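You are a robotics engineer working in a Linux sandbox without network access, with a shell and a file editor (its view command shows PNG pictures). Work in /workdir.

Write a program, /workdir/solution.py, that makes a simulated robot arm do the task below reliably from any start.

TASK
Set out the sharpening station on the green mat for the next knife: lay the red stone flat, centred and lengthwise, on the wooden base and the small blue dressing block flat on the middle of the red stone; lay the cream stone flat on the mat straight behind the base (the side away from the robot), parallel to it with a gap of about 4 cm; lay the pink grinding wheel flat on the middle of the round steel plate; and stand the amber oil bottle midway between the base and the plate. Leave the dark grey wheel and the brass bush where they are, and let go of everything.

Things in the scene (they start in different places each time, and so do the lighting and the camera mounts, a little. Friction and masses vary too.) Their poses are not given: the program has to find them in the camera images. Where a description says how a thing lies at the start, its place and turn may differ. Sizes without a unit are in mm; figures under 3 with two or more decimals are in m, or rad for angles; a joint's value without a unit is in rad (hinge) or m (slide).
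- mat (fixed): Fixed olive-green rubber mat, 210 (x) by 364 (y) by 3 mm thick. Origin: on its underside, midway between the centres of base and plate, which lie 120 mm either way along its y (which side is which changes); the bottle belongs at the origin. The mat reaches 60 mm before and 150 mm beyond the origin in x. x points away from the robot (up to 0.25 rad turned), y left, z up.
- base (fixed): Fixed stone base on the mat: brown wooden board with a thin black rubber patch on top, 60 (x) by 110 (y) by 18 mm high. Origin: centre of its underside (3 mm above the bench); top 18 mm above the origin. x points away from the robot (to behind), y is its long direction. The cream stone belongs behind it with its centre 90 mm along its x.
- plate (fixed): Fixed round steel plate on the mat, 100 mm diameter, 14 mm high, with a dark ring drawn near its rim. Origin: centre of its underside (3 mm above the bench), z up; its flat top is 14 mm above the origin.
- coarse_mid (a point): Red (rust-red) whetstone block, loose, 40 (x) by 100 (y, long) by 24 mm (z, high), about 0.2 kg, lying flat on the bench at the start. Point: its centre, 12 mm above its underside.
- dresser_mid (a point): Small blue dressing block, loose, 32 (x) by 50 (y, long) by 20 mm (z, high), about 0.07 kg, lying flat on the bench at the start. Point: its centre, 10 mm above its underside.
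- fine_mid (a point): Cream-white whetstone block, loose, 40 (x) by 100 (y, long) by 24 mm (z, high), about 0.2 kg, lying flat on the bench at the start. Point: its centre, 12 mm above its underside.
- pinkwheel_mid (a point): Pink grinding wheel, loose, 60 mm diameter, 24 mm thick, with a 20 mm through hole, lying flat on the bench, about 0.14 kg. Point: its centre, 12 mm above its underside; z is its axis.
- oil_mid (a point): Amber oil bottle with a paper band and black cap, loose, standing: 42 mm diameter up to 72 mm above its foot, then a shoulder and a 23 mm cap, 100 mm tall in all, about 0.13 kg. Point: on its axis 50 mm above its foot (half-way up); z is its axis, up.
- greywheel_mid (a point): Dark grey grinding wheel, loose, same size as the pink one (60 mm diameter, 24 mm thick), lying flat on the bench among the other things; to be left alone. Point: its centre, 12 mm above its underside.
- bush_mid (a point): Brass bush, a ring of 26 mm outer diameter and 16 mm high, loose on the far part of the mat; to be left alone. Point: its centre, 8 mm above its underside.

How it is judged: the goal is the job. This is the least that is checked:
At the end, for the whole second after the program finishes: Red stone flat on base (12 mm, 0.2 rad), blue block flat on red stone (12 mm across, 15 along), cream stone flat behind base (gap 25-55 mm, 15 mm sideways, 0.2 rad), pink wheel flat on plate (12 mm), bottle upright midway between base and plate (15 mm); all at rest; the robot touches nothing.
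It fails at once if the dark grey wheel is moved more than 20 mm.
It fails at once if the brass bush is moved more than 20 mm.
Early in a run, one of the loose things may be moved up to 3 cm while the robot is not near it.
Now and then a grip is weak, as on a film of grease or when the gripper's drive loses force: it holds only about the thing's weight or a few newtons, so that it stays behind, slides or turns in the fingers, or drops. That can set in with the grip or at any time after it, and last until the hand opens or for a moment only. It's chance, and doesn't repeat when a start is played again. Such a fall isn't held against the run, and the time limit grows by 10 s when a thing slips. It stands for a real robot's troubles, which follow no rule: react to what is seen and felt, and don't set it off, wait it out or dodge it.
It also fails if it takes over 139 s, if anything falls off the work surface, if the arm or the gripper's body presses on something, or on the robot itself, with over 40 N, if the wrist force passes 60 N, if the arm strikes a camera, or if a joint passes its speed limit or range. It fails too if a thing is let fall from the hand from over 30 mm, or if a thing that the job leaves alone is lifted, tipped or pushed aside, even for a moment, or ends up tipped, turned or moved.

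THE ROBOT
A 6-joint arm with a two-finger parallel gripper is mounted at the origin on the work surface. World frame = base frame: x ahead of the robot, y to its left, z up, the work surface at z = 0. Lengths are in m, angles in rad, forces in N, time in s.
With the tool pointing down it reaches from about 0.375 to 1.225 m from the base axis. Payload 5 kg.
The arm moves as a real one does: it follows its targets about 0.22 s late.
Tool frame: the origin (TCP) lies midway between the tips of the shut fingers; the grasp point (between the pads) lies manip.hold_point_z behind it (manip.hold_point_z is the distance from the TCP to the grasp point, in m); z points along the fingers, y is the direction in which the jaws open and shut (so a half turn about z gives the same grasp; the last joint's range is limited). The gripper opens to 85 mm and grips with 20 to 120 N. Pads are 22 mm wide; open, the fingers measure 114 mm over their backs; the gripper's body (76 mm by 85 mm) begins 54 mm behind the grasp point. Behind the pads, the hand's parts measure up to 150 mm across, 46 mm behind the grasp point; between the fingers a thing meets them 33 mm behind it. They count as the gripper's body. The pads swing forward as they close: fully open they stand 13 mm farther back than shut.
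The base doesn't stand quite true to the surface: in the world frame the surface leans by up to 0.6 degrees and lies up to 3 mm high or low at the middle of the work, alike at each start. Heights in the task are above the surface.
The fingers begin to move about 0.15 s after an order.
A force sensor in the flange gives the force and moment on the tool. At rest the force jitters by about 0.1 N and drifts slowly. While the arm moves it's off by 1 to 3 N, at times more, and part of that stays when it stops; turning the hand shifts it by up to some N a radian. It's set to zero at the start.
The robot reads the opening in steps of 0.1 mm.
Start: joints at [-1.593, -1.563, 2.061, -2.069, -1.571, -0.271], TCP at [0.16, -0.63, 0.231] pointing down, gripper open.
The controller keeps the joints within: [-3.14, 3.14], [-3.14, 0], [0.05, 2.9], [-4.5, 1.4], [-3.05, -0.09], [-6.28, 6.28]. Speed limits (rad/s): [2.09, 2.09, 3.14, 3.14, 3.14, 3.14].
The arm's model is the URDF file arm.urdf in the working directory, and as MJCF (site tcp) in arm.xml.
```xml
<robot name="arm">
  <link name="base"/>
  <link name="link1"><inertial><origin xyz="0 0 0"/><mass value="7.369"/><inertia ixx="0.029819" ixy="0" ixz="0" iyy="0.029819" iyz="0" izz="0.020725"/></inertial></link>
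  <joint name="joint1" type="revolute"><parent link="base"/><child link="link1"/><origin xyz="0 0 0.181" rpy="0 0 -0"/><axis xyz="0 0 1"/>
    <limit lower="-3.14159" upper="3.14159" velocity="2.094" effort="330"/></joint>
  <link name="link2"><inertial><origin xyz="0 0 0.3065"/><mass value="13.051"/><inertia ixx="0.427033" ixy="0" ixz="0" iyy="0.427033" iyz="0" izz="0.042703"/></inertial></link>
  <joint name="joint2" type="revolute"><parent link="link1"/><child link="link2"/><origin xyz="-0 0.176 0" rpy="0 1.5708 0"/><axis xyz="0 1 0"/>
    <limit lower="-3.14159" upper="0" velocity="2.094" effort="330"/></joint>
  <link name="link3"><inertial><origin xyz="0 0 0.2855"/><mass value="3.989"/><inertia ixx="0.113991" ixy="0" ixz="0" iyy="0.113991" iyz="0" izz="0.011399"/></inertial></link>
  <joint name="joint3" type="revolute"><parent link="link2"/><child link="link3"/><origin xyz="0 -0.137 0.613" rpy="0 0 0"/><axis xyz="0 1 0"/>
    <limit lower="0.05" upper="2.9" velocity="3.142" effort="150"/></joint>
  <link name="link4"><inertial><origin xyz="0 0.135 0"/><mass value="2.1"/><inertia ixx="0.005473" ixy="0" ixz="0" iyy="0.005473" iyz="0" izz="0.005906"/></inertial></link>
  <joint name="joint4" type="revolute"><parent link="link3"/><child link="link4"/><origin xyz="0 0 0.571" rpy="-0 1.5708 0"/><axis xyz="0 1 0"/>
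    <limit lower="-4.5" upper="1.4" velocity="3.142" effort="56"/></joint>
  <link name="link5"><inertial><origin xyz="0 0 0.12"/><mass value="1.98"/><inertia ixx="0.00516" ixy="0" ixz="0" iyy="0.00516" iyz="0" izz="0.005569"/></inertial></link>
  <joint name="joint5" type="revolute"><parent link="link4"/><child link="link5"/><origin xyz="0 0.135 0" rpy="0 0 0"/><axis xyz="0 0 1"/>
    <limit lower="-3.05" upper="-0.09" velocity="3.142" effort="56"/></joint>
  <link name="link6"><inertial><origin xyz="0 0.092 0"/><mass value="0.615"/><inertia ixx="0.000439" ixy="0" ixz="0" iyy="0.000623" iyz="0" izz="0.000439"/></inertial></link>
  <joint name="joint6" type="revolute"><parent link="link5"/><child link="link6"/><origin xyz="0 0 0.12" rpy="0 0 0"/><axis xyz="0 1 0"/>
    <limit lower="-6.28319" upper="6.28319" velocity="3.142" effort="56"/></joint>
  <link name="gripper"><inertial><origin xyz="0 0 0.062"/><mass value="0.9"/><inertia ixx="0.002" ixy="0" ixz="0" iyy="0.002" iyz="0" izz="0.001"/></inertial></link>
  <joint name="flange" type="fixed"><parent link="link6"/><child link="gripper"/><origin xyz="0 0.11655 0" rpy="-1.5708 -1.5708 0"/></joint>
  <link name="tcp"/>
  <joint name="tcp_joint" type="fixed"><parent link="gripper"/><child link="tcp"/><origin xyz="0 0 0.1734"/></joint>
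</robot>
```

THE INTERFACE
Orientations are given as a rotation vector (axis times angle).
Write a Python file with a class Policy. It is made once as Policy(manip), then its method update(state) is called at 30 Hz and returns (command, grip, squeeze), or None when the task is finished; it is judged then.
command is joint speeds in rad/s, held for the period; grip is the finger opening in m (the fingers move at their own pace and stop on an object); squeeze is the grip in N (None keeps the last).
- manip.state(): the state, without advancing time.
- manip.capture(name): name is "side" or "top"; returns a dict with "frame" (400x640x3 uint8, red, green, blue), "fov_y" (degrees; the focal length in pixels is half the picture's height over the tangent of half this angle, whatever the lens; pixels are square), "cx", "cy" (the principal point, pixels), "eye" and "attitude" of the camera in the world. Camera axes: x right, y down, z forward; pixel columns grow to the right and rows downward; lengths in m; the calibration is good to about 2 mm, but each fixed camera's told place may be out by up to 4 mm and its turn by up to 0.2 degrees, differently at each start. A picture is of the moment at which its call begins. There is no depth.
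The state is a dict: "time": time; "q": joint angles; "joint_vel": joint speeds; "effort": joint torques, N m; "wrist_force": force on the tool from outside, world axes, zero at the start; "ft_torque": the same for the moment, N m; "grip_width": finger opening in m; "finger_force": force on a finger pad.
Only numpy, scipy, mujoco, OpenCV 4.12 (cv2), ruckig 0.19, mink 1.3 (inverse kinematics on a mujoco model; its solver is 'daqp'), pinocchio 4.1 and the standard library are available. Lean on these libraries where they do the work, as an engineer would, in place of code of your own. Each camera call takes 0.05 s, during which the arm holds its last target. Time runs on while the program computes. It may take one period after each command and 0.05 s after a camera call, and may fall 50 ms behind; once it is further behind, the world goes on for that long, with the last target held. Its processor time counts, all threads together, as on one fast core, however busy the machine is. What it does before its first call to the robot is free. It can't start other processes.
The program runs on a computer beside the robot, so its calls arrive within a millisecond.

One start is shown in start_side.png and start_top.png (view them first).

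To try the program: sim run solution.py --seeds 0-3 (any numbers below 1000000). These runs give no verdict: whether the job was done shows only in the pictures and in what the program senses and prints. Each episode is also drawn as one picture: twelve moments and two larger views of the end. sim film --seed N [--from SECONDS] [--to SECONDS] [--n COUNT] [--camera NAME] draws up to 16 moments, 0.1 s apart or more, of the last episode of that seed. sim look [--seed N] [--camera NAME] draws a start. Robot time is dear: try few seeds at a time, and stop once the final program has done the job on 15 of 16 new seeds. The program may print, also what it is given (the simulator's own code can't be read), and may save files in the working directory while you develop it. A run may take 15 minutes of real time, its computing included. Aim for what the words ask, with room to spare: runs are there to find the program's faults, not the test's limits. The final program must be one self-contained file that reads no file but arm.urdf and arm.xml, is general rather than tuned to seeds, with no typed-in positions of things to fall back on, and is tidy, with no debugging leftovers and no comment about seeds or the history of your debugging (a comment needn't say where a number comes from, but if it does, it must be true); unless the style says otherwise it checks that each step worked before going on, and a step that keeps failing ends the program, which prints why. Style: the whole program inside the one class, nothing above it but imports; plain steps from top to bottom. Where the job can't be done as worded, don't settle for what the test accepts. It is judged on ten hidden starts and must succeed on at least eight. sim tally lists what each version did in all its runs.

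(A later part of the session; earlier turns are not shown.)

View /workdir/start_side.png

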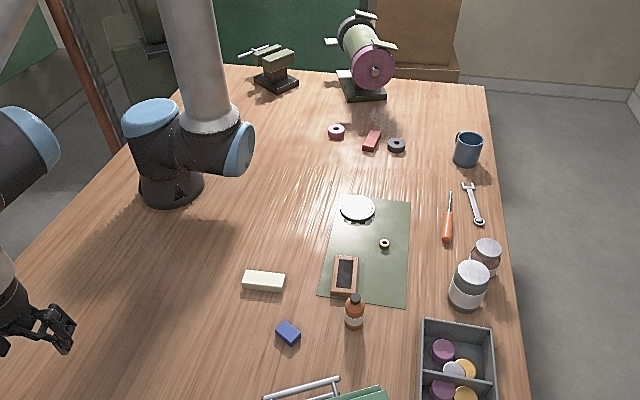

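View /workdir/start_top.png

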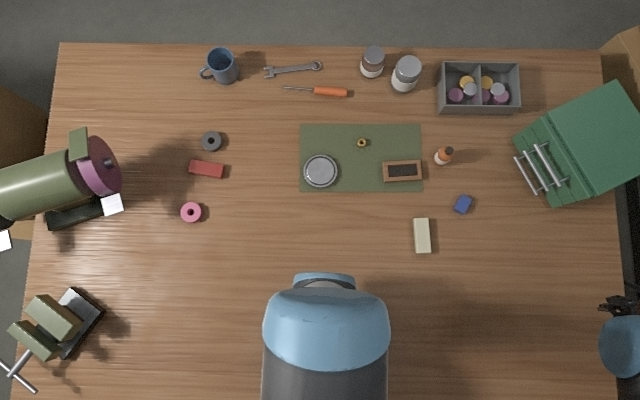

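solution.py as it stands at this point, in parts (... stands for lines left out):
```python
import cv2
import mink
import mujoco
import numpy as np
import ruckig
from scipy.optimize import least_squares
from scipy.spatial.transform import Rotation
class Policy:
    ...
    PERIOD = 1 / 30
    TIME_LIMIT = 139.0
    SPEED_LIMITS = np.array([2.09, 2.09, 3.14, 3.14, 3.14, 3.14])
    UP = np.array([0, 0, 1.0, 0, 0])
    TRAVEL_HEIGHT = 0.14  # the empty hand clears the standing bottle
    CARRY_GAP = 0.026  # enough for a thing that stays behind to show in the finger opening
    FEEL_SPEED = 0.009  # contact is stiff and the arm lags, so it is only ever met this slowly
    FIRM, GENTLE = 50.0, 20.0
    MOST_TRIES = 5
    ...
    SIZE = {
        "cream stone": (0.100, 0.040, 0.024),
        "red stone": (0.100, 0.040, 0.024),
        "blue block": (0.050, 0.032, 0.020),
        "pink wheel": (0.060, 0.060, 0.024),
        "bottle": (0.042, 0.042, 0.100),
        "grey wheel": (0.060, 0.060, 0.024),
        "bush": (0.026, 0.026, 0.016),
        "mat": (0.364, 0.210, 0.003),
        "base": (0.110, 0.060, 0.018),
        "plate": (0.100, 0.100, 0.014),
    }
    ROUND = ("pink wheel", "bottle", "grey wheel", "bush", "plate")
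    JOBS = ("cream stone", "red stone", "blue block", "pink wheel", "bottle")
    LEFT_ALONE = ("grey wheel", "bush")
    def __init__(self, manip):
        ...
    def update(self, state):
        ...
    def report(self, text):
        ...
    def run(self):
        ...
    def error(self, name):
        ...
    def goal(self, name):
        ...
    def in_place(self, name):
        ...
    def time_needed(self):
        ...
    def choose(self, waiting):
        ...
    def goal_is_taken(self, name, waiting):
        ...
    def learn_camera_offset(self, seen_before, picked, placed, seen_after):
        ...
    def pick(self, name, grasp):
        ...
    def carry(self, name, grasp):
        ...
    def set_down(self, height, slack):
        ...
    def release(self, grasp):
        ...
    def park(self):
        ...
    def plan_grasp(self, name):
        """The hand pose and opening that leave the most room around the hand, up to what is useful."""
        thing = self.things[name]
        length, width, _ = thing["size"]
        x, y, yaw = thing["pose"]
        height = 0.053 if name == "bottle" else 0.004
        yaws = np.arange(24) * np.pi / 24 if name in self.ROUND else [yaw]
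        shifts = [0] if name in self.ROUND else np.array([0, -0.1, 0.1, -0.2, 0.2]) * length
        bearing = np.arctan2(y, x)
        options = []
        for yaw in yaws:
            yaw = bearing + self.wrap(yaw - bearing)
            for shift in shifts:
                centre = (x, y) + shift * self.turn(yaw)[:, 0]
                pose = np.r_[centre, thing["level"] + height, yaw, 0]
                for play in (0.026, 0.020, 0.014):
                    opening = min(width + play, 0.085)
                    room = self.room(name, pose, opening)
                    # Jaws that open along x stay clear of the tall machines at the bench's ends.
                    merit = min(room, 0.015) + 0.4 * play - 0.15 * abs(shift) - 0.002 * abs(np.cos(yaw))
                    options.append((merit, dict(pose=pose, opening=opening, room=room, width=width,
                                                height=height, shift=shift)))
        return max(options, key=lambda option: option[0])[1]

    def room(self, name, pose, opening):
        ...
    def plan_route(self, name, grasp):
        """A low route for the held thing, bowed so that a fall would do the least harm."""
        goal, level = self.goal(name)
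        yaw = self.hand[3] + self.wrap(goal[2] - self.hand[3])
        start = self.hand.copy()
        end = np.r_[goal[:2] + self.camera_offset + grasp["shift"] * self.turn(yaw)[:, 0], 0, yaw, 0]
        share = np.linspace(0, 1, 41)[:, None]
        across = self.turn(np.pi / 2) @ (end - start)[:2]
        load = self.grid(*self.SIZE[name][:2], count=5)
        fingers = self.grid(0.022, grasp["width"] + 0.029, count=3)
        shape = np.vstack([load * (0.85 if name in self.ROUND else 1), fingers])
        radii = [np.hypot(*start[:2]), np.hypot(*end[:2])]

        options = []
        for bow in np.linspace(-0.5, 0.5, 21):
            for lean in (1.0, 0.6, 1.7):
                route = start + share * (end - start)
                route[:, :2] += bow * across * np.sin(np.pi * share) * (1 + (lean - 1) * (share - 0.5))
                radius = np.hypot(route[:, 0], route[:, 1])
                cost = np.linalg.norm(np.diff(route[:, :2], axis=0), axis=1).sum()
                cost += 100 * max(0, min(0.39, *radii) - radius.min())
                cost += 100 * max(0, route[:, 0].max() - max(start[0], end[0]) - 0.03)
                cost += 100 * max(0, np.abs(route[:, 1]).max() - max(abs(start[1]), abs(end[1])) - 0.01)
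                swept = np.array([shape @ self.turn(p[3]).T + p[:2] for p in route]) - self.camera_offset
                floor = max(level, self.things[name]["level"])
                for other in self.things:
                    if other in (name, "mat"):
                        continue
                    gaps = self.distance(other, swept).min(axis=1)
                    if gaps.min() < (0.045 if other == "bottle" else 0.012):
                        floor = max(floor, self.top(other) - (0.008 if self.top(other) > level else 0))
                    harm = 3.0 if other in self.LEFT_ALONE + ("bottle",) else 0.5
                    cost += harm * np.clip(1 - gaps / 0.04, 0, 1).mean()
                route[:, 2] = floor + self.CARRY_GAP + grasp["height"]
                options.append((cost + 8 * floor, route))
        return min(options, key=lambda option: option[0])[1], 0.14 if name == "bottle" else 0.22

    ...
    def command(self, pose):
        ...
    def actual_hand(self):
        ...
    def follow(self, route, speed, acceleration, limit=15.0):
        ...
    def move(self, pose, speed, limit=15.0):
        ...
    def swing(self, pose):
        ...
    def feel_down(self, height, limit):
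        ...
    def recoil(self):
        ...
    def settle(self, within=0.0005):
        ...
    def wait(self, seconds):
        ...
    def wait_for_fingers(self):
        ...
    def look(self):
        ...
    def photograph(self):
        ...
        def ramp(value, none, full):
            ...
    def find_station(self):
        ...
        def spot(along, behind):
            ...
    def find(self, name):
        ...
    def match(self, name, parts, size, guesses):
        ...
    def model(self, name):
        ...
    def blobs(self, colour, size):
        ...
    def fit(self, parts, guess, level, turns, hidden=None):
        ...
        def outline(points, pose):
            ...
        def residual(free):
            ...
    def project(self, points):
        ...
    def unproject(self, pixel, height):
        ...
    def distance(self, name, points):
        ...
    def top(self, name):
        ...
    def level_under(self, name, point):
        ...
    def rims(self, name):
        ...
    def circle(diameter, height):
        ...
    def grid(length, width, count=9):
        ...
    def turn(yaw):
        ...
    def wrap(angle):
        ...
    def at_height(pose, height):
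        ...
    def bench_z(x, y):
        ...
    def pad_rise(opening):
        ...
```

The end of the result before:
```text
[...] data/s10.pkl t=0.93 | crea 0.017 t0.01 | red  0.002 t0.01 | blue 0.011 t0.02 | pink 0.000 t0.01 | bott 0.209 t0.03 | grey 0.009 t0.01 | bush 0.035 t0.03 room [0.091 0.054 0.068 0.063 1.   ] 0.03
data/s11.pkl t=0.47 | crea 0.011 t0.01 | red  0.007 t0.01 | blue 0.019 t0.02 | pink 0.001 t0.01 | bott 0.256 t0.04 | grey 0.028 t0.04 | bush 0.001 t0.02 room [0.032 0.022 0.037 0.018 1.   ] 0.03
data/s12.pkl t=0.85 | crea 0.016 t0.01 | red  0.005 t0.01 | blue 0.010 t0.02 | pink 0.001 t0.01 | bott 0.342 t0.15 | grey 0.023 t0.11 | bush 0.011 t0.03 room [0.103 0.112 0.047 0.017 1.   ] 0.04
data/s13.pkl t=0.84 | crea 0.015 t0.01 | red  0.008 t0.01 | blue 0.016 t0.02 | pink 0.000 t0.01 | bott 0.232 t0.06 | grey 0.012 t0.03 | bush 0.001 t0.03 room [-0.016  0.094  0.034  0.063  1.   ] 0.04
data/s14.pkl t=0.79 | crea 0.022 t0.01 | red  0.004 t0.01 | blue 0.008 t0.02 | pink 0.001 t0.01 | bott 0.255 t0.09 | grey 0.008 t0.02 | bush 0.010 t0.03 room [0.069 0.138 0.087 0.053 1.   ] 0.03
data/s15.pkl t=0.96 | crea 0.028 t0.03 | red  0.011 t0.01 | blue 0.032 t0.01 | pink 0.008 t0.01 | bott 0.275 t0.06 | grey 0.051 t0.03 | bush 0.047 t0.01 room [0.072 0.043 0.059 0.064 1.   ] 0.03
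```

```bash
cd /workdir; python - <<'E'
s=open('solution.py').read()
s=s.replace('''        radii = [np.hypot(*start[:2]), np.hypot(*end[:2])]
''','''        shape_up_high = np.vstack([shape, self.grid(0.085, 0.150, count=5)])
        radii = [np.hypot(*start[:2]), np.hypot(*end[:2])]
''')
s=s.replace('''                swept = np.array([shape @ self.turn(p[3]).T + p[:2] for p in route]) - self.camera_offset
''','''                swept = shape_up_high @ turns + route[:, None, :2] - self.camera_offset
''')
s=s.replace('''        options = []
        for bow in''','''        turns = np.array([self.turn(yaw).T for yaw in np.linspace(start[3], end[3], len(share))])

        options = []
        for bow in''').replace("end[:2])]\n\n        turns","end[:2])]\n        turns")
s=s.replace('''gaps = self.distance(other, swept).min(axis=1)
                    if gaps.min() < (0.045 if other == "bottle" else 0.012):''','''gaps = self.distance(other, swept if other == "bottle" else swept[:, :len(shape)]).min(axis=1)
                    if gaps.min() < 0.008:''')
open('solution.py','w').write(s)
E
cat > dev/hook.py <<'E'


import pickle, time as _t
_P=Policy
class Policy(_P):
    def __init__(s,m):
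        s.L=[];s.shots=[];s.id=_t.time_ns();super().__init__(m)
    def update(s,st):
        r=super().update(st)
        s.L.append(np.r_[st['time'],s.hand,s.actual_hand()[:3],st['wrist_force'],st['grip_width'],st['finger_force'],s.squeeze,st['ft_torque']])
        if r is None or len(s.L)%60==0: pickle.dump(np.array(s.L),open(f'data/log_{s.id}.pkl','wb'))
        return r
    def look(s):
        old={n:t['pose'].copy() for n,t in s.things.items()}
        try: yield from super().look()
        finally:
            s.shots.append(s.manip.capture('top'));pickle.dump({'top':[s.shots[-1]]},open(f'data/look_{s.id}_{len(s.shots)}.pkl','wb'))
        s.report('  look off=%s '%np.round(s.camera_offset*1e3,1)+' '.join(f"{n[:4]}:mv{np.linalg.norm(t['pose'][:2]-old[n][:2])*1e3:.0f},e{np.round((t['pose'][:2]-s.goal(n)[0][:2])*1e3,1) if n in s.JOBS else ''},m{t['mismatch']:.2f}" for n,t in s.things.items() if n in old and np.linalg.norm(t['pose'][:2]-old[n][:2])>0.002))
    def set_down(s,h,*a):
        r=yield from super().set_down(h,*a)
        yield from s.wait(0.1)
        s.report(f'  down dz={1e3*(s.hand[2]-h):.1f} peak={max(l[11] for l in s.L[-12:]):.1f} w={s.state["grip_width"]*1e3:.1f}')
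        return r
E
cat > dev/go.sh <<'E'
cd /workdir; cat solution.py dev/hook.py $2 > dev/logged.py; sim run dev/logged.py --seeds $1
E
bash dev/go.sh 0
```

```text
seed 0: ran (108.07 s, 3.17 s of it while the program computed)
  peaks (forces smoothed over 0.04 s; joint_speed as a share of its limit): {'wrist_N': 59.07, 'joint_speed': 0.59}
  printed:
      1.2 s    look off=[0. 0.] 
     16.3 s    down dz=0.2 peak=22.4 w=38.9
     21.0 s    look off=[0. 0.] crea:mv564,e[1.7 2.3],m0.01 blue:mv16,e[-227.2   19.2],m0.01
     35.2 s    down dz=0.2 peak=18.4 w=38.9
     39.8 s    look off=[-1.9 -2.2] red :mv418,e[-0.   0.3],m0.00
     45.9 s  a slip while carrying the blue block
     50.3 s    look off=[-1.9 -2.2] 
     63.6 s    down dz=0.3 peak=17.2 w=30.8
     66.7 s    look off=[-1.9 -2.2] red :mv22,e[ 7.5 20.6],m0.34 blue:mv423,e[ -5.5 -19.5],m0.01
     71.2 s  a bump while carrying the pink wheel
     72.1 s    down dz=0.8 peak=22.4 w=58.6
     74.8 s    look off=[-2.5 -2.4] 
     79.3 s  a bump while carrying the pink wheel
     80.1 s    down dz=0.8 peak=16.0 w=58.6
     82.9 s    look off=[-2.5 -2.4] 
     87.3 s  a bump while carrying the pink wheel
     88.1 s    down dz=0.8 peak=22.6 w=58.6
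     90.8 s    look off=[-2.5 -2.4] red :mv15,e[1.9 8.9],m0.16
     95.2 s  a bump while carrying the pink wheel
     96.1 s    down dz=0.8 peak=22.6 w=58.6
     98.8 s    look off=[-2.5 -2.4] 
    103.2 s  a bump while carrying the pink wheel
    104.0 s    down dz=0.8 peak=22.7 w=58.6
    106.7 s    look off=[-2.5 -2.4] 
    Stopped at 106.7 s: the pink wheel is not in place after 5 tries
seed 0 drawn, picture: /workdir/pics/film_21_0.png
1 run
```

View /workdir/pics/film_21_0.png

```bash
cd /workdir; cat > dev/lg.py <<'E'
import pickle,glob,sys,numpy as np
np.set_printoptions(precision=1,suppress=True,linewidth=220)
L=pickle.load(open(sorted(glob.glob('data/log_*'))[int(sys.argv[1])],'rb'))
print('t cmdxyz actxyz F w ff sq')
for r in sys.argv[2:]:
    a,b,k=map(float,r.split(':'));x=L[(L[:,0]>=a)&(L[:,0]<=b)][::int(k)]
    print(x[:,[0,1,2,3,6,7,8,9,10,11,12,13,14]]*[1,1e3,1e3,1e3,1e3,1e3,1e3,1,1,1,1e3,1,1]);print()
E
python dev/lg.py -1 3:10:4 15.6:17.2:1 44:46.5:3 69.5:72.3:2
```

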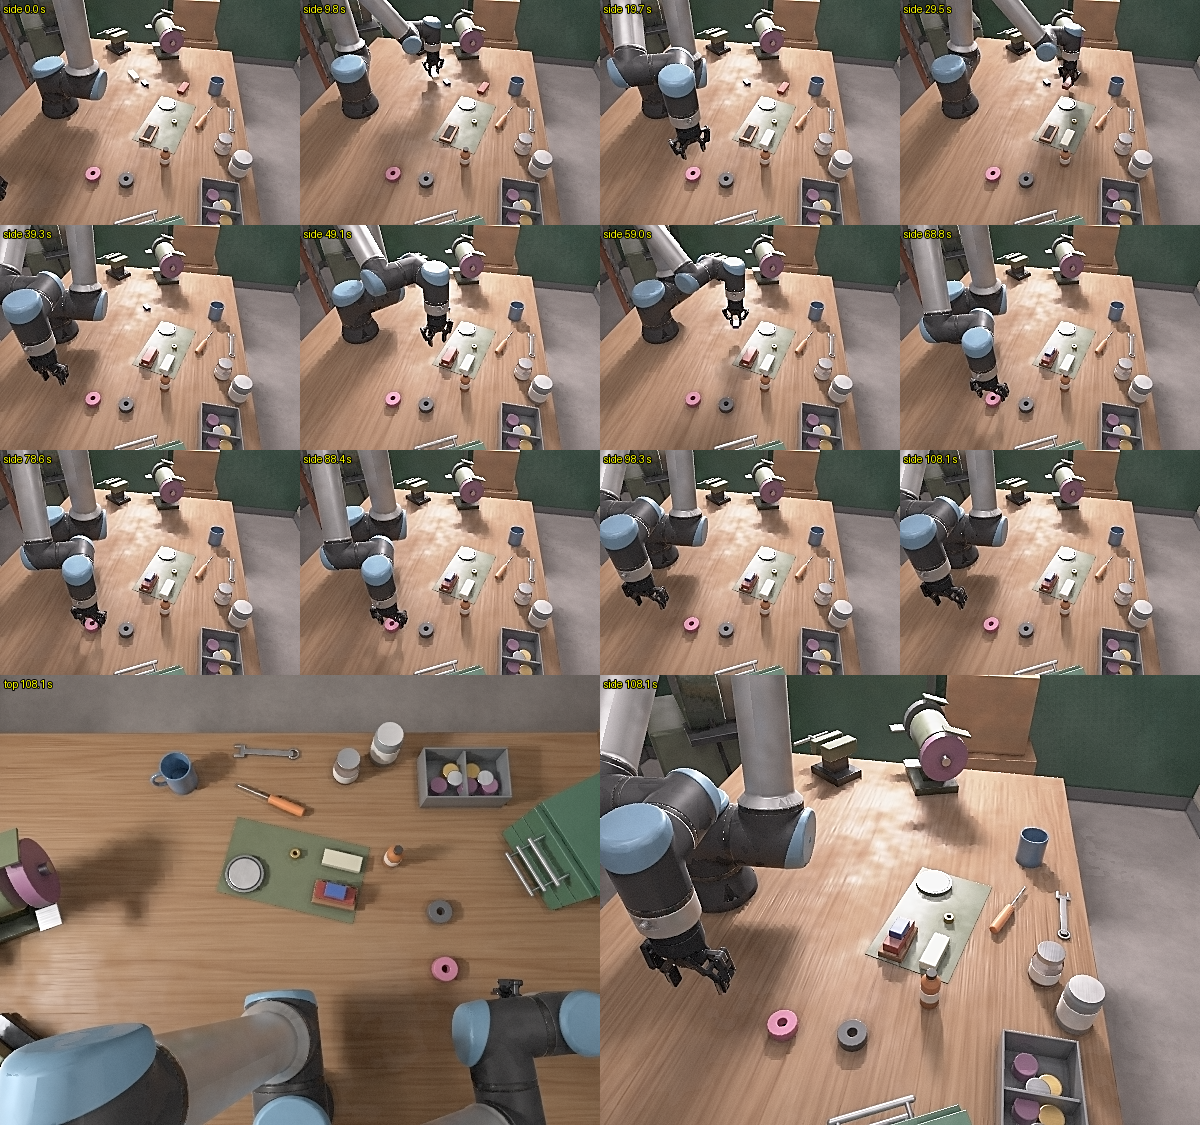

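```text
t cmdxyz actxyz F w ff sq
[[   3.   554.3  -50.3  181.7  548.2 -162.1  190.5   -6.7   -7.1    1.4   66.     0.    20. ]
 [   3.2  548.7    8.5  177.   554.4 -101.8  185.8   -7.1   -6.8   -0.9   66.     0.    20. ]
 [   3.3  536.7   65.4  172.3  554.1  -42.   181.    -6.2   -8.    -0.6   66.     0.    20. ]
 [   3.4  518.9  120.   167.6  547.4   16.6  176.3   -6.8   -8.8    0.5   66.     0.    20. ]
 [   3.6  495.9  171.7  162.9  534.7   73.3  171.6   -4.6  -11.2   -0.7   66.     0.    20. ]
 [   3.7  467.6  219.6  158.2  516.1  127.5  166.9   -5.2  -10.9   -0.1   66.     0.    20. ]
 [   3.8  435.1  263.9  153.5  492.2  178.7  162.2   -3.2  -10.7   -0.1   66.     0.    20. ]
 [   4.   398.2  303.4  148.7  463.4  226.2  157.5   -3.4  -10.3   -0.4   66.     0.    20. ]
 [   4.1  361.2  335.8  144.4  430.1  269.7  152.8   -2.2  -11.6    0.    66.     0.    20. ]
 [   4.2  335.   355.2  141.5  393.9  307.7  148.2   -1.4  -12.4    0.4   66.     0.    20. ]
 [   4.4  322.7  363.7  140.1  361.1  336.   144.4   -1.7  -10.9   -1.    66.     0.    20. ]
 [   4.5  321.4  364.6  140.   338.   353.1  141.8   -0.8  -10.7   -0.6   66.     0.    20. ]
 [   4.6  321.4  364.6  139.5  326.9  360.9  140.6   -0.4  -11.8   -0.3   66.     0.    20. ]
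 [   4.8  321.4  364.6  128.3  323.1  363.5  140.     0.2  -11.9   -0.4   66.     0.    20. ]
 [   4.9  321.4  364.6  100.4  322.1  364.4  135.4    0.1  -11.2    1.    66.     0.    20. ]
 [   5.   321.4  364.6   67.1  322.1  364.8  119.4    0.1  -11.7    1.3   66.     0.    20. ]
 [   5.2  321.4  364.6   36.7  322.4  365.1   92.5   -1.4  -12.2   -0.6   66.     0.    20. ]
 [   5.3  321.4  364.6   21.9  322.4  365.1   62.2    0.6  -11.7   -0.6   66.     0.    20. ]
 [   5.4  321.4  364.6   20.4  321.9  364.8   38.1   -0.2  -11.8   -1.2   66.     0.    20. ]
 [   5.6  321.4  364.6   20.4  321.5  364.6   26.2   -0.1  -11.3   -0.1   66.     0.    20. ]
 [   5.7  321.4  364.6   20.1  321.4  364.6   22.1   -0.1  -12.    -0.    66.     0.    20. ]
 [   5.8  321.4  364.6   18.9  321.4  364.6   20.8   -0.   -11.4   -0.    66.     0.    20. ]
 [   6.   321.4  364.6   17.7  321.4  364.6   19.8    0.2  -11.6   -0.    66.     0.    20. ]
 [   6.1  321.4  364.6   16.5  321.4  364.6   18.7    0.2  -11.1   -0.4   66.     0.    20. ]
 [   6.2  321.4  364.6   15.3  321.4  364.6   17.6    0.1  -11.9   -0.3   66.     0.    20. ]
 [   6.4  321.4  364.6   14.1  321.4  364.6   16.4    0.3  -11.4    0.    66.     0.    20. ]
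 [   6.5  321.4  364.6   12.9  321.4  364.6   15.2   -0.   -11.4    0.2   66.     0.    20. ]
 [   6.6  321.4  364.6   12.4  321.4  364.6   14.    -0.4  -11.4    0.4   66.     0.    20. ]
 [   6.8  321.4  364.6   12.4  321.4  364.6   13.    -0.3  -11.1    0.2   66.     0.    20. ]
 [   6.9  321.4  364.6    9.6  321.4  364.6   12.6   -0.2  -11.2    0.4   66.     0.    20. ]
 [   7.   321.4  364.6    4.6  321.4  364.6   11.5   -0.1  -11.7   -0.2   66.     0.    20. ]
 [   7.2  321.4  364.6    4.   321.4  364.6    8.2    0.2  -11.1    0.9   66.     0.    20. ]
 [   7.3  321.4  364.6    4.   321.4  364.6    5.4    0.   -11.5   -0.5   66.     0.    20. ]
 [   7.4  321.4  364.6    4.   321.4  364.6    4.4    0.1  -11.7   -0.4   66.     0.    20. ]
 [   7.6  321.4  364.6    4.   321.4  364.6    4.1    0.6  -11.7   -0.    66.     0.    20. ]
 [   7.7  321.4  364.6    4.   321.4  364.6    4.     0.9  -11.3   -0.2   50.5    0.    20. ]
 [   7.8  321.4  364.6    4.   321.5  364.7    4.1   -0.   -11.2    2.5   39.5   21.1   20. ]
 [   8.   321.4  364.6    4.   321.7  364.8    4.2   -0.9  -11.7    6.6   38.9   50.3   50. ]
 [   8.1  321.4  364.6    4.   321.7  364.8    4.2   -0.8  -11.5    6.6   38.9   50.3   50. ]
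 [   8.2  321.4  364.6    5.7  321.7  364.8    4.2   -0.7  -11.8    6.7   38.9   50.3   50. ]
 [   8.4  321.4  364.6   18.8  321.4  364.6    4.6    0.3  -12.    -2.5   38.9   50.4   50. ]
 [   8.5  321.4  364.6   34.7  321.2  364.5   10.4    0.1  -11.3   -2.7   38.9   50.4   50. ]
 [   8.6  321.4  364.6   42.8  321.3  364.6   22.5   -0.2  -12.4   -3.    38.9   50.4   50. ]
 [   8.8  321.4  364.6   43.   321.5  364.7   34.5    1.   -11.3   -2.    38.9   50.4   50. ]
 [   8.9  321.4  364.6   43.   321.5  364.7   40.2   -0.3  -11.4   -2.1   38.9   50.4   50. ]
 [   9.   321.4  364.6   43.   321.4  364.6   42.1   -0.5  -12.1   -2.2   38.9   50.4   50. ]
 [   9.2  321.5  364.4   43.   321.3  364.6   42.7   -0.2  -11.7   -2.4   38.9   50.4   50. ]
 [   9.3  322.6  358.9   43.   321.4  364.4   42.8   -0.   -11.7   -2.3   38.9   50.4   50. ]
 [   9.4  325.6  344.8   43.   321.8  362.2   42.9   -0.7  -10.9   -2.    38.9   50.4   50. ]
 [   9.6  330.5  322.    43.   323.6  354.2   42.9   -0.3  -10.4   -2.1   38.9   50.4   50. ]
 [   9.7  336.8  293.7   43.   327.1  338.4   43.     0.   -10.6   -2.3   38.9   50.4   50. ]
 [   9.8  343.7  265.1   43.   332.4  315.3   43.    -0.2  -10.8   -2.2   38.9   50.4   50. ]
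 [  10.   351.3  236.8   43.   338.8  288.6   43.1   -1.7  -11.6   -2.6   38.9   50.4   50. ]]

[[  15.6  598.  -128.6    8.7  597.9 -128.6   10.8   -4.3  -10.3   -1.8   38.9   50.4   20. ]
 [  15.7  598.  -128.6    8.4  597.9 -128.6   10.5   -4.1  -10.4   -2.3   38.9   50.4   20. ]
 [  15.7  598.  -128.6    8.1  597.9 -128.6   10.2   -4.4  -10.2   -1.9   38.9   50.4   20. ]
 [  15.7  598.  -128.6    7.8  597.9 -128.6    9.9   -4.2  -10.1   -1.6   38.9   50.4   20. ]
 [  15.8  598.  -128.6    7.5  597.9 -128.6    9.6   -4.1  -10.    -1.7   38.9   50.4   20. ]
 [  15.8  598.  -128.6    7.2  597.9 -128.6    9.3   -4.5   -9.8   -2.1   38.9   50.4   20. ]
 [  15.8  598.  -128.6    6.9  597.9 -128.6    9.    -5.1  -10.2   -2.    38.9   50.4   20. ]
 [  15.9  598.  -128.6    6.6  597.9 -128.6    8.7   -5.3  -10.1   -1.8   38.9   50.4   20. ]
 [  15.9  598.  -128.6    6.3  597.9 -128.6    8.4   -5.2  -10.    -1.7   38.9   50.4   20. ]
 [  15.9  598.  -128.6    6.   597.9 -128.6    8.1   -5.1   -9.6   -2.2   38.9   50.4   20. ]
 [  16.   598.  -128.6    5.7  597.9 -128.6    7.8   -5.1   -9.7   -1.7   38.9   50.4   20. ]
 [  16.   598.  -128.6    5.4  597.9 -128.6    7.5   -6.1  -10.1    0.9   38.9   50.6   20. ]
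 [  16.   598.  -128.6    5.1  598.  -128.6    7.3   -6.5  -10.5    4.5   38.9   51.1   20. ]
 [  16.1  598.4 -128.8   11.3  598.1 -128.7    7.2   -7.9   -9.    12.9   38.9   52.1   20. ]
 [  16.1  598.4 -128.8   11.3  598.4 -128.8    7.1   -9.6   -7.8   19.2   38.9   52.8   20. ]
 [  16.1  598.1 -128.7    7.2  598.6 -128.9    7.1  -10.1   -7.4   22.4   38.9   53.3   20. ]
 [  16.2  598.1 -128.7    7.2  598.6 -128.9    7.3   -4.    -9.7    3.4   38.9   51.1   20. ]
 [  16.2  598.1 -128.7    7.2  598.5 -128.8    7.6   -4.3  -10.2   -0.7   38.9   50.5   20. ]
 [  16.2  598.1 -128.7    7.2  598.3 -128.8    7.8   -5.1  -10.1   -1.4   38.9   50.4   20. ]
 [  16.3  598.1 -128.7    7.2  598.2 -128.7    7.8   -5.2  -10.1   -1.3   38.9   50.4   20. ]
 [  16.3  598.1 -128.7    7.2  598.1 -128.7    7.7   -5.4  -10.3   -1.5   38.9   50.4   20. ]
 [  16.3  598.1 -128.7    7.2  598.1 -128.7    7.6   -5.7  -10.5   -0.2   38.9   50.4   20. ]
 [  16.4  598.1 -128.7    7.2  598.1 -128.7    7.6   -5.9  -10.5    0.8   38.9   50.6   20. ]
 [  16.4  598.1 -128.7    7.2  598.1 -128.7    7.5   -6.4  -10.5    1.7   38.9   50.7   20. ]
 [  16.4  598.1 -128.7    7.2  598.1 -128.7    7.4   -5.6  -10.2   -0.    40.4    0.4   20. ]
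 [  16.5  598.1 -128.7    7.2  598.1 -128.7    7.4   -5.2  -10.4    0.3   44.8    0.    20. ]
 [  16.5  598.1 -128.7    7.2  598.1 -128.7    7.3   -5.2  -10.3    0.1   49.7    0.    20. ]
 [  16.5  598.1 -128.7    7.2  598.1 -128.7    7.3   -5.2  -10.1    0.3   54.6    0.    20. ]
 [  16.6  598.1 -128.7    7.2  598.1 -128.7    7.2   -5.2  -10.3    0.1   59.1    0.    20. ]
 [  16.6  598.1 -128.7    7.2  598.1 -128.7    7.2   -5.2  -10.3   -0.    59.9    0.    20. ]
 [  16.6  598.1 -128.7    7.2  598.1 -128.7    7.2   -5.2  -10.1    0.    59.9    0.    20. ]
 [  16.7  598.1 -128.7    7.2  598.1 -128.7    7.2   -5.2  -10.1    0.1   59.9    0.    20. ]
 [  16.7  598.1 -128.7    7.2  598.1 -128.7    7.2   -5.3   -9.9   -0.1   59.9    0.    20. ]
 [  16.7  598.1 -128.7    7.2  598.1 -128.7    7.2   -5.2  -10.    -0.1   59.9    0.    20. ]
 [  16.8  598.1 -128.7    7.7  598.1 -128.7    7.2   -5.2   -9.9    0.    59.9    0.    20. ]
 [  16.8  598.1 -128.7    8.8  598.1 -128.7    7.2   -5.3  -10.3   -0.3   59.9    0.    20. ]
 [  16.8  598.1 -128.7   11.   598.1 -128.7    7.2   -5.1  -10.2   -0.    59.9    0.    20. ]
 [  16.9  598.1 -128.7   14.4  598.1 -128.7    7.2   -5.1  -10.1   -0.    59.9    0.    20. ]
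 [  16.9  598.1 -128.7   18.8  598.1 -128.7    7.4   -4.7  -10.5   -0.3   59.9    0.    20. ]
 [  16.9  598.1 -128.7   24.4  598.  -128.7    7.7   -4.7  -10.6   -0.8   59.9    0.    20. ]
 [  17.   598.1 -128.7   31.   598.  -128.6    8.5   -5.5  -10.9   -1.2   59.9    0.    20. ]
 [  17.   598.1 -128.7   38.8  598.  -128.6    9.8   -4.7  -10.8   -1.1   59.9    0.    20. ]
 [  17.   598.1 -128.7   47.7  597.9 -128.6   11.7   -5.4  -10.    -0.5   59.9    0.    20. ]
 [  17.1  598.1 -128.7   57.2  597.9 -128.6   14.4   -4.6  -10.4   -1.5   59.9    0.    20. ]
 [  17.1  598.1 -128.7   67.2  597.9 -128.6   18.    -4.9  -10.5   -1.2   59.9    0.    20. ]
 [  17.1  598.1 -128.7   77.2  597.9 -128.6   22.5   -5.6  -10.2   -0.7   59.9    0.    20. ]
 [  17.2  598.1 -128.7   87.1  598.  -128.7   27.9   -5.4   -9.9   -1.5   59.9    0.    20. ]
 [  17.2  598.1 -128.7   96.8  598.1 -128.7   34.2   -4.7  -10.3   -1.8   59.9    0.    20. ]]

[[ 44.  416.5 305.5  10.6 416.5 305.5  11.9  -2.7  -0.6   0.4  58.    0.   20. ]
 [ 44.1 416.5 305.5  10.6 416.5 305.5  11.2  -2.6  -0.5   0.1  58.    0.   20. ]
 [ 44.2 416.5 305.5   9.1 416.5 305.5  10.9  -2.5  -0.   -0.3  58.    0.   20. ]
 [ 44.3 416.5 305.5   5.2 416.6 305.5  10.6  -2.9   0.1   0.   58.    0.   20. ]
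 [ 44.4 416.5 305.5   4.  416.6 305.5   9.1  -3.1   0.3   0.2  58.    0.   20. ]
 [ 44.5 416.5 305.5   4.  416.6 305.5   6.7  -2.2   0.6  -0.1  58.    0.   20. ]
 [ 44.6 416.5 305.5   4.  416.5 305.5   5.2  -2.9  -0.1   0.4  58.    0.   20. ]
 [ 44.7 416.5 305.5   4.  416.5 305.5   4.5  -2.8   0.3   0.1  58.    0.   20. ]
 [ 44.8 416.5 305.5   4.  416.5 305.5   4.2  -2.8  -0.    0.4  58.    0.   20. ]
 [ 44.9 416.5 305.5   4.  416.5 305.5   4.1  -2.9   0.3  -0.   52.1   0.   20. ]
 [ 45.  416.5 305.5   4.  416.5 305.5   4.   -2.8  -0.1   0.1  37.3   0.   20. ]
 [ 45.1 416.5 305.5   4.  416.7 305.5   4.1  -3.1  -0.2   2.8  31.5  20.5  20. ]
 [ 45.2 416.5 305.5   4.  416.9 305.6   4.3  -4.9   0.1   7.4  30.8  50.3  50. ]
 [ 45.3 416.5 305.5   4.  416.8 305.6   4.2  -2.8   0.1   0.4  31.5  19.7  50. ]
 [ 45.4 416.5 305.5   4.  416.6 305.5   4.1  -2.9  -0.1   0.   32.    2.7  50. ]
 [ 45.5 416.5 305.5   5.7 416.6 305.5   4.   -2.8  -0.1  -0.1  32.    2.4  50. ]
 [ 45.6 416.5 305.5  14.8 416.5 305.5   4.2  -2.9  -0.2  -0.8  32.    2.2  50. ]
 [ 45.7 416.5 305.5  26.8 416.4 305.4   6.6  -2.5   1.   -0.9  32.    2.1  50. ]
 [ 45.8 416.5 305.5  38.8 416.4 305.4  13.1  -3.2   0.3  -1.3  32.    1.8  50. ]
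 [ 45.9 416.5 305.5  46.8 416.6 305.5  22.6  -2.7   0.9  -1.2  26.9   0.   50. ]
 [ 46.  416.5 305.5  46.8 416.7 305.5  33.4  -2.3   0.2  -0.   11.    0.   50. ]
 [ 46.1 416.5 305.5  46.8 416.9 305.6  40.9  -3.1  -0.2   0.5   0.1   0.   50. ]
 [ 46.2 416.5 305.5  46.8 416.7 305.6  44.4  -2.4  -0.2  -0.3   0.    0.   50. ]
 [ 46.3 416.5 305.5  46.8 416.6 305.5  45.8  -2.8  -0.1  -0.7   0.    0.   50. ]
 [ 46.4 416.5 305.5  46.8 416.6 305.5  46.4  -3.2   0.1  -1.1   0.    0.   50. ]]

[[  69.5  325.3 -375.6    6.7  325.3 -375.6    8.9    1.2   -0.4   -0.3   85.     0.    20. ]
 [  69.6  325.3 -375.6    6.5  325.3 -375.6    8.3    1.2   -0.3   -0.    85.     0.    20. ]
 [  69.7  325.3 -375.6    6.5  325.3 -375.6    7.7    1.3   -0.5   -0.2   85.     0.    20. ]
 [  69.7  325.3 -375.6    6.5  325.3 -375.6    7.3    1.4   -0.3   -0.1   85.     0.    20. ]
 [  69.8  325.3 -375.6    6.4  325.3 -375.6    6.9    1.3   -0.2   -0.2   85.     0.    20. ]
 [  69.8  325.3 -375.6    5.3  325.3 -375.6    6.7    1.5   -0.1   -0.2   85.     0.    20. ]
 [  69.9  325.3 -375.6    4.1  325.3 -375.6    6.6    2.    -0.3    0.4   85.     0.    20. ]
 [  70.   325.3 -375.6    4.   325.4 -375.6    6.2    1.1    0.     0.2   85.     0.    20. ]
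 [  70.   325.3 -375.6    4.   325.4 -375.6    5.5    1.5   -0.     0.1   85.     0.    20. ]
 [  70.1  325.3 -375.6    4.   325.3 -375.6    4.9    1.6    0.2   -0.1   85.     0.    20. ]
 [  70.2  325.3 -375.6    4.   325.3 -375.6    4.5    1.7   -0.1    0.1   85.     0.    20. ]
 [  70.2  325.3 -375.6    4.   325.3 -375.6    4.3    1.2   -0.7    0.1   85.     0.    20. ]
 [  70.3  325.3 -375.6    4.   325.3 -375.6    4.2    1.    -0.6    0.3   85.     0.    20. ]
 [  70.4  325.3 -375.6    4.   325.3 -375.6    4.1    1.5   -0.5    0.2   83.6    0.    20. ]
 [  70.5  325.3 -375.6    4.   325.3 -375.6    4.     1.4   -0.2    0.5   75.     0.    20. ]
 [  70.5  325.3 -375.6    4.   325.3 -375.6    4.     1.3   -0.3    0.4   65.9    0.    20. ]
 [  70.6  325.3 -375.6    4.   325.4 -375.9    4.2   -0.1    3.5   14.9   60.1   18.4   20. ]
 [  70.7  325.3 -375.6    4.   325.5 -376.     4.3   -0.3    2.4   11.6   60.1   19.1   20. ]
 [  70.7  325.3 -375.6    4.   325.6 -376.2    4.5   -1.9    6.    25.1   58.9   48.    50. ]
 [  70.8  325.3 -375.6    4.   325.6 -376.3    4.6   -1.5    5.1   21.6   58.8   48.7   50. ]
 [  70.8  325.3 -375.6    4.   325.6 -376.3    4.6   -1.5    4.9   21.1   58.8   48.8   50. ]
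 [  70.9  325.3 -375.6    4.   325.6 -376.3    4.6   -1.5    4.8   21.2   58.8   48.8   50. ]
 [  71.   325.3 -375.6    4.5  325.6 -376.3    4.6   -1.5    5.1   21.4   58.8   48.8   50. ]
 [  71.   325.3 -375.6    7.9  325.6 -376.3    4.6   -1.4    4.5   20.6   58.8   48.9   50. ]
 [  71.1  326.  -377.4   -5.3  325.6 -376.2    4.7    1.5   -0.5    7.4   58.6   51.8   50. ]
 [  71.2  325.6 -376.2    4.7  325.4 -375.7    5.4    0.7    0.5   -0.7   58.6   53.7   50. ]
 [  71.2  325.6 -376.2    4.7  325.7 -376.4    4.3   -6.7   17.6   68.2   58.6   60.1   50. ]
 [  71.3  325.6 -376.2    4.7  326.3 -378.     4.3   -4.3   13.2   53.9   58.6   58.5   50. ]
 [  71.4  325.6 -376.2    4.7  326.2 -377.9    4.6    2.    -0.4   21.1   58.6   55.6   50. ]
 [  71.5  325.6 -376.2    4.7  326.1 -377.6    4.7    2.5   -2.3    9.    58.6   54.6   50. ]
 [  71.5  325.6 -376.2    4.7  325.9 -377.1    4.8    2.1   -1.8    5.5   58.6   54.3   50. ]
 [  71.6  325.6 -376.2    4.7  325.8 -376.9    4.8    1.4   -1.7    3.6   58.6   54.2   50. ]
 [  71.7  325.6 -376.2    4.7  325.7 -376.7    4.9    1.6   -1.3    2.4   58.6   54.1   50. ]
 [  71.7  325.6 -376.2    4.4  325.7 -376.6    4.9    1.4   -1.2    2.    58.6   54.    20. ]
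 [  71.8  325.6 -376.2    3.8  325.7 -376.5    4.9    1.5   -1.2    1.6   58.6   54.    20. ]
 [  71.8  325.6 -376.2    3.2  325.7 -376.5    4.8    0.7    1.2    7.3   58.6   54.5   20. ]
 [  71.9  325.9 -377.2    7.8  325.7 -376.6    4.7   -0.9    4.5   19.    58.6   55.5   20. ]
 [  72.   325.7 -376.5    4.8  325.8 -376.8    4.8    1.1    0.3    4.9   58.6   54.2   20. ]
 [  72.   325.7 -376.5    4.8  325.7 -376.6    5.2    1.1   -0.8   -1.2   58.6   53.7   20. ]
 [  72.1  325.7 -376.5    4.8  325.7 -376.6    5.2    1.6   -0.8   -1.8   58.6   53.7   20. ]
 [  72.2  325.7 -376.5    4.8  325.7 -376.5    5.     1.5   -0.5   -1.9   58.6   53.7   20. ]
 [  72.2  325.7 -376.5    4.8  325.7 -376.5    4.9    1.3   -0.2   -1.2   59.9   10.6   20. ]]
```

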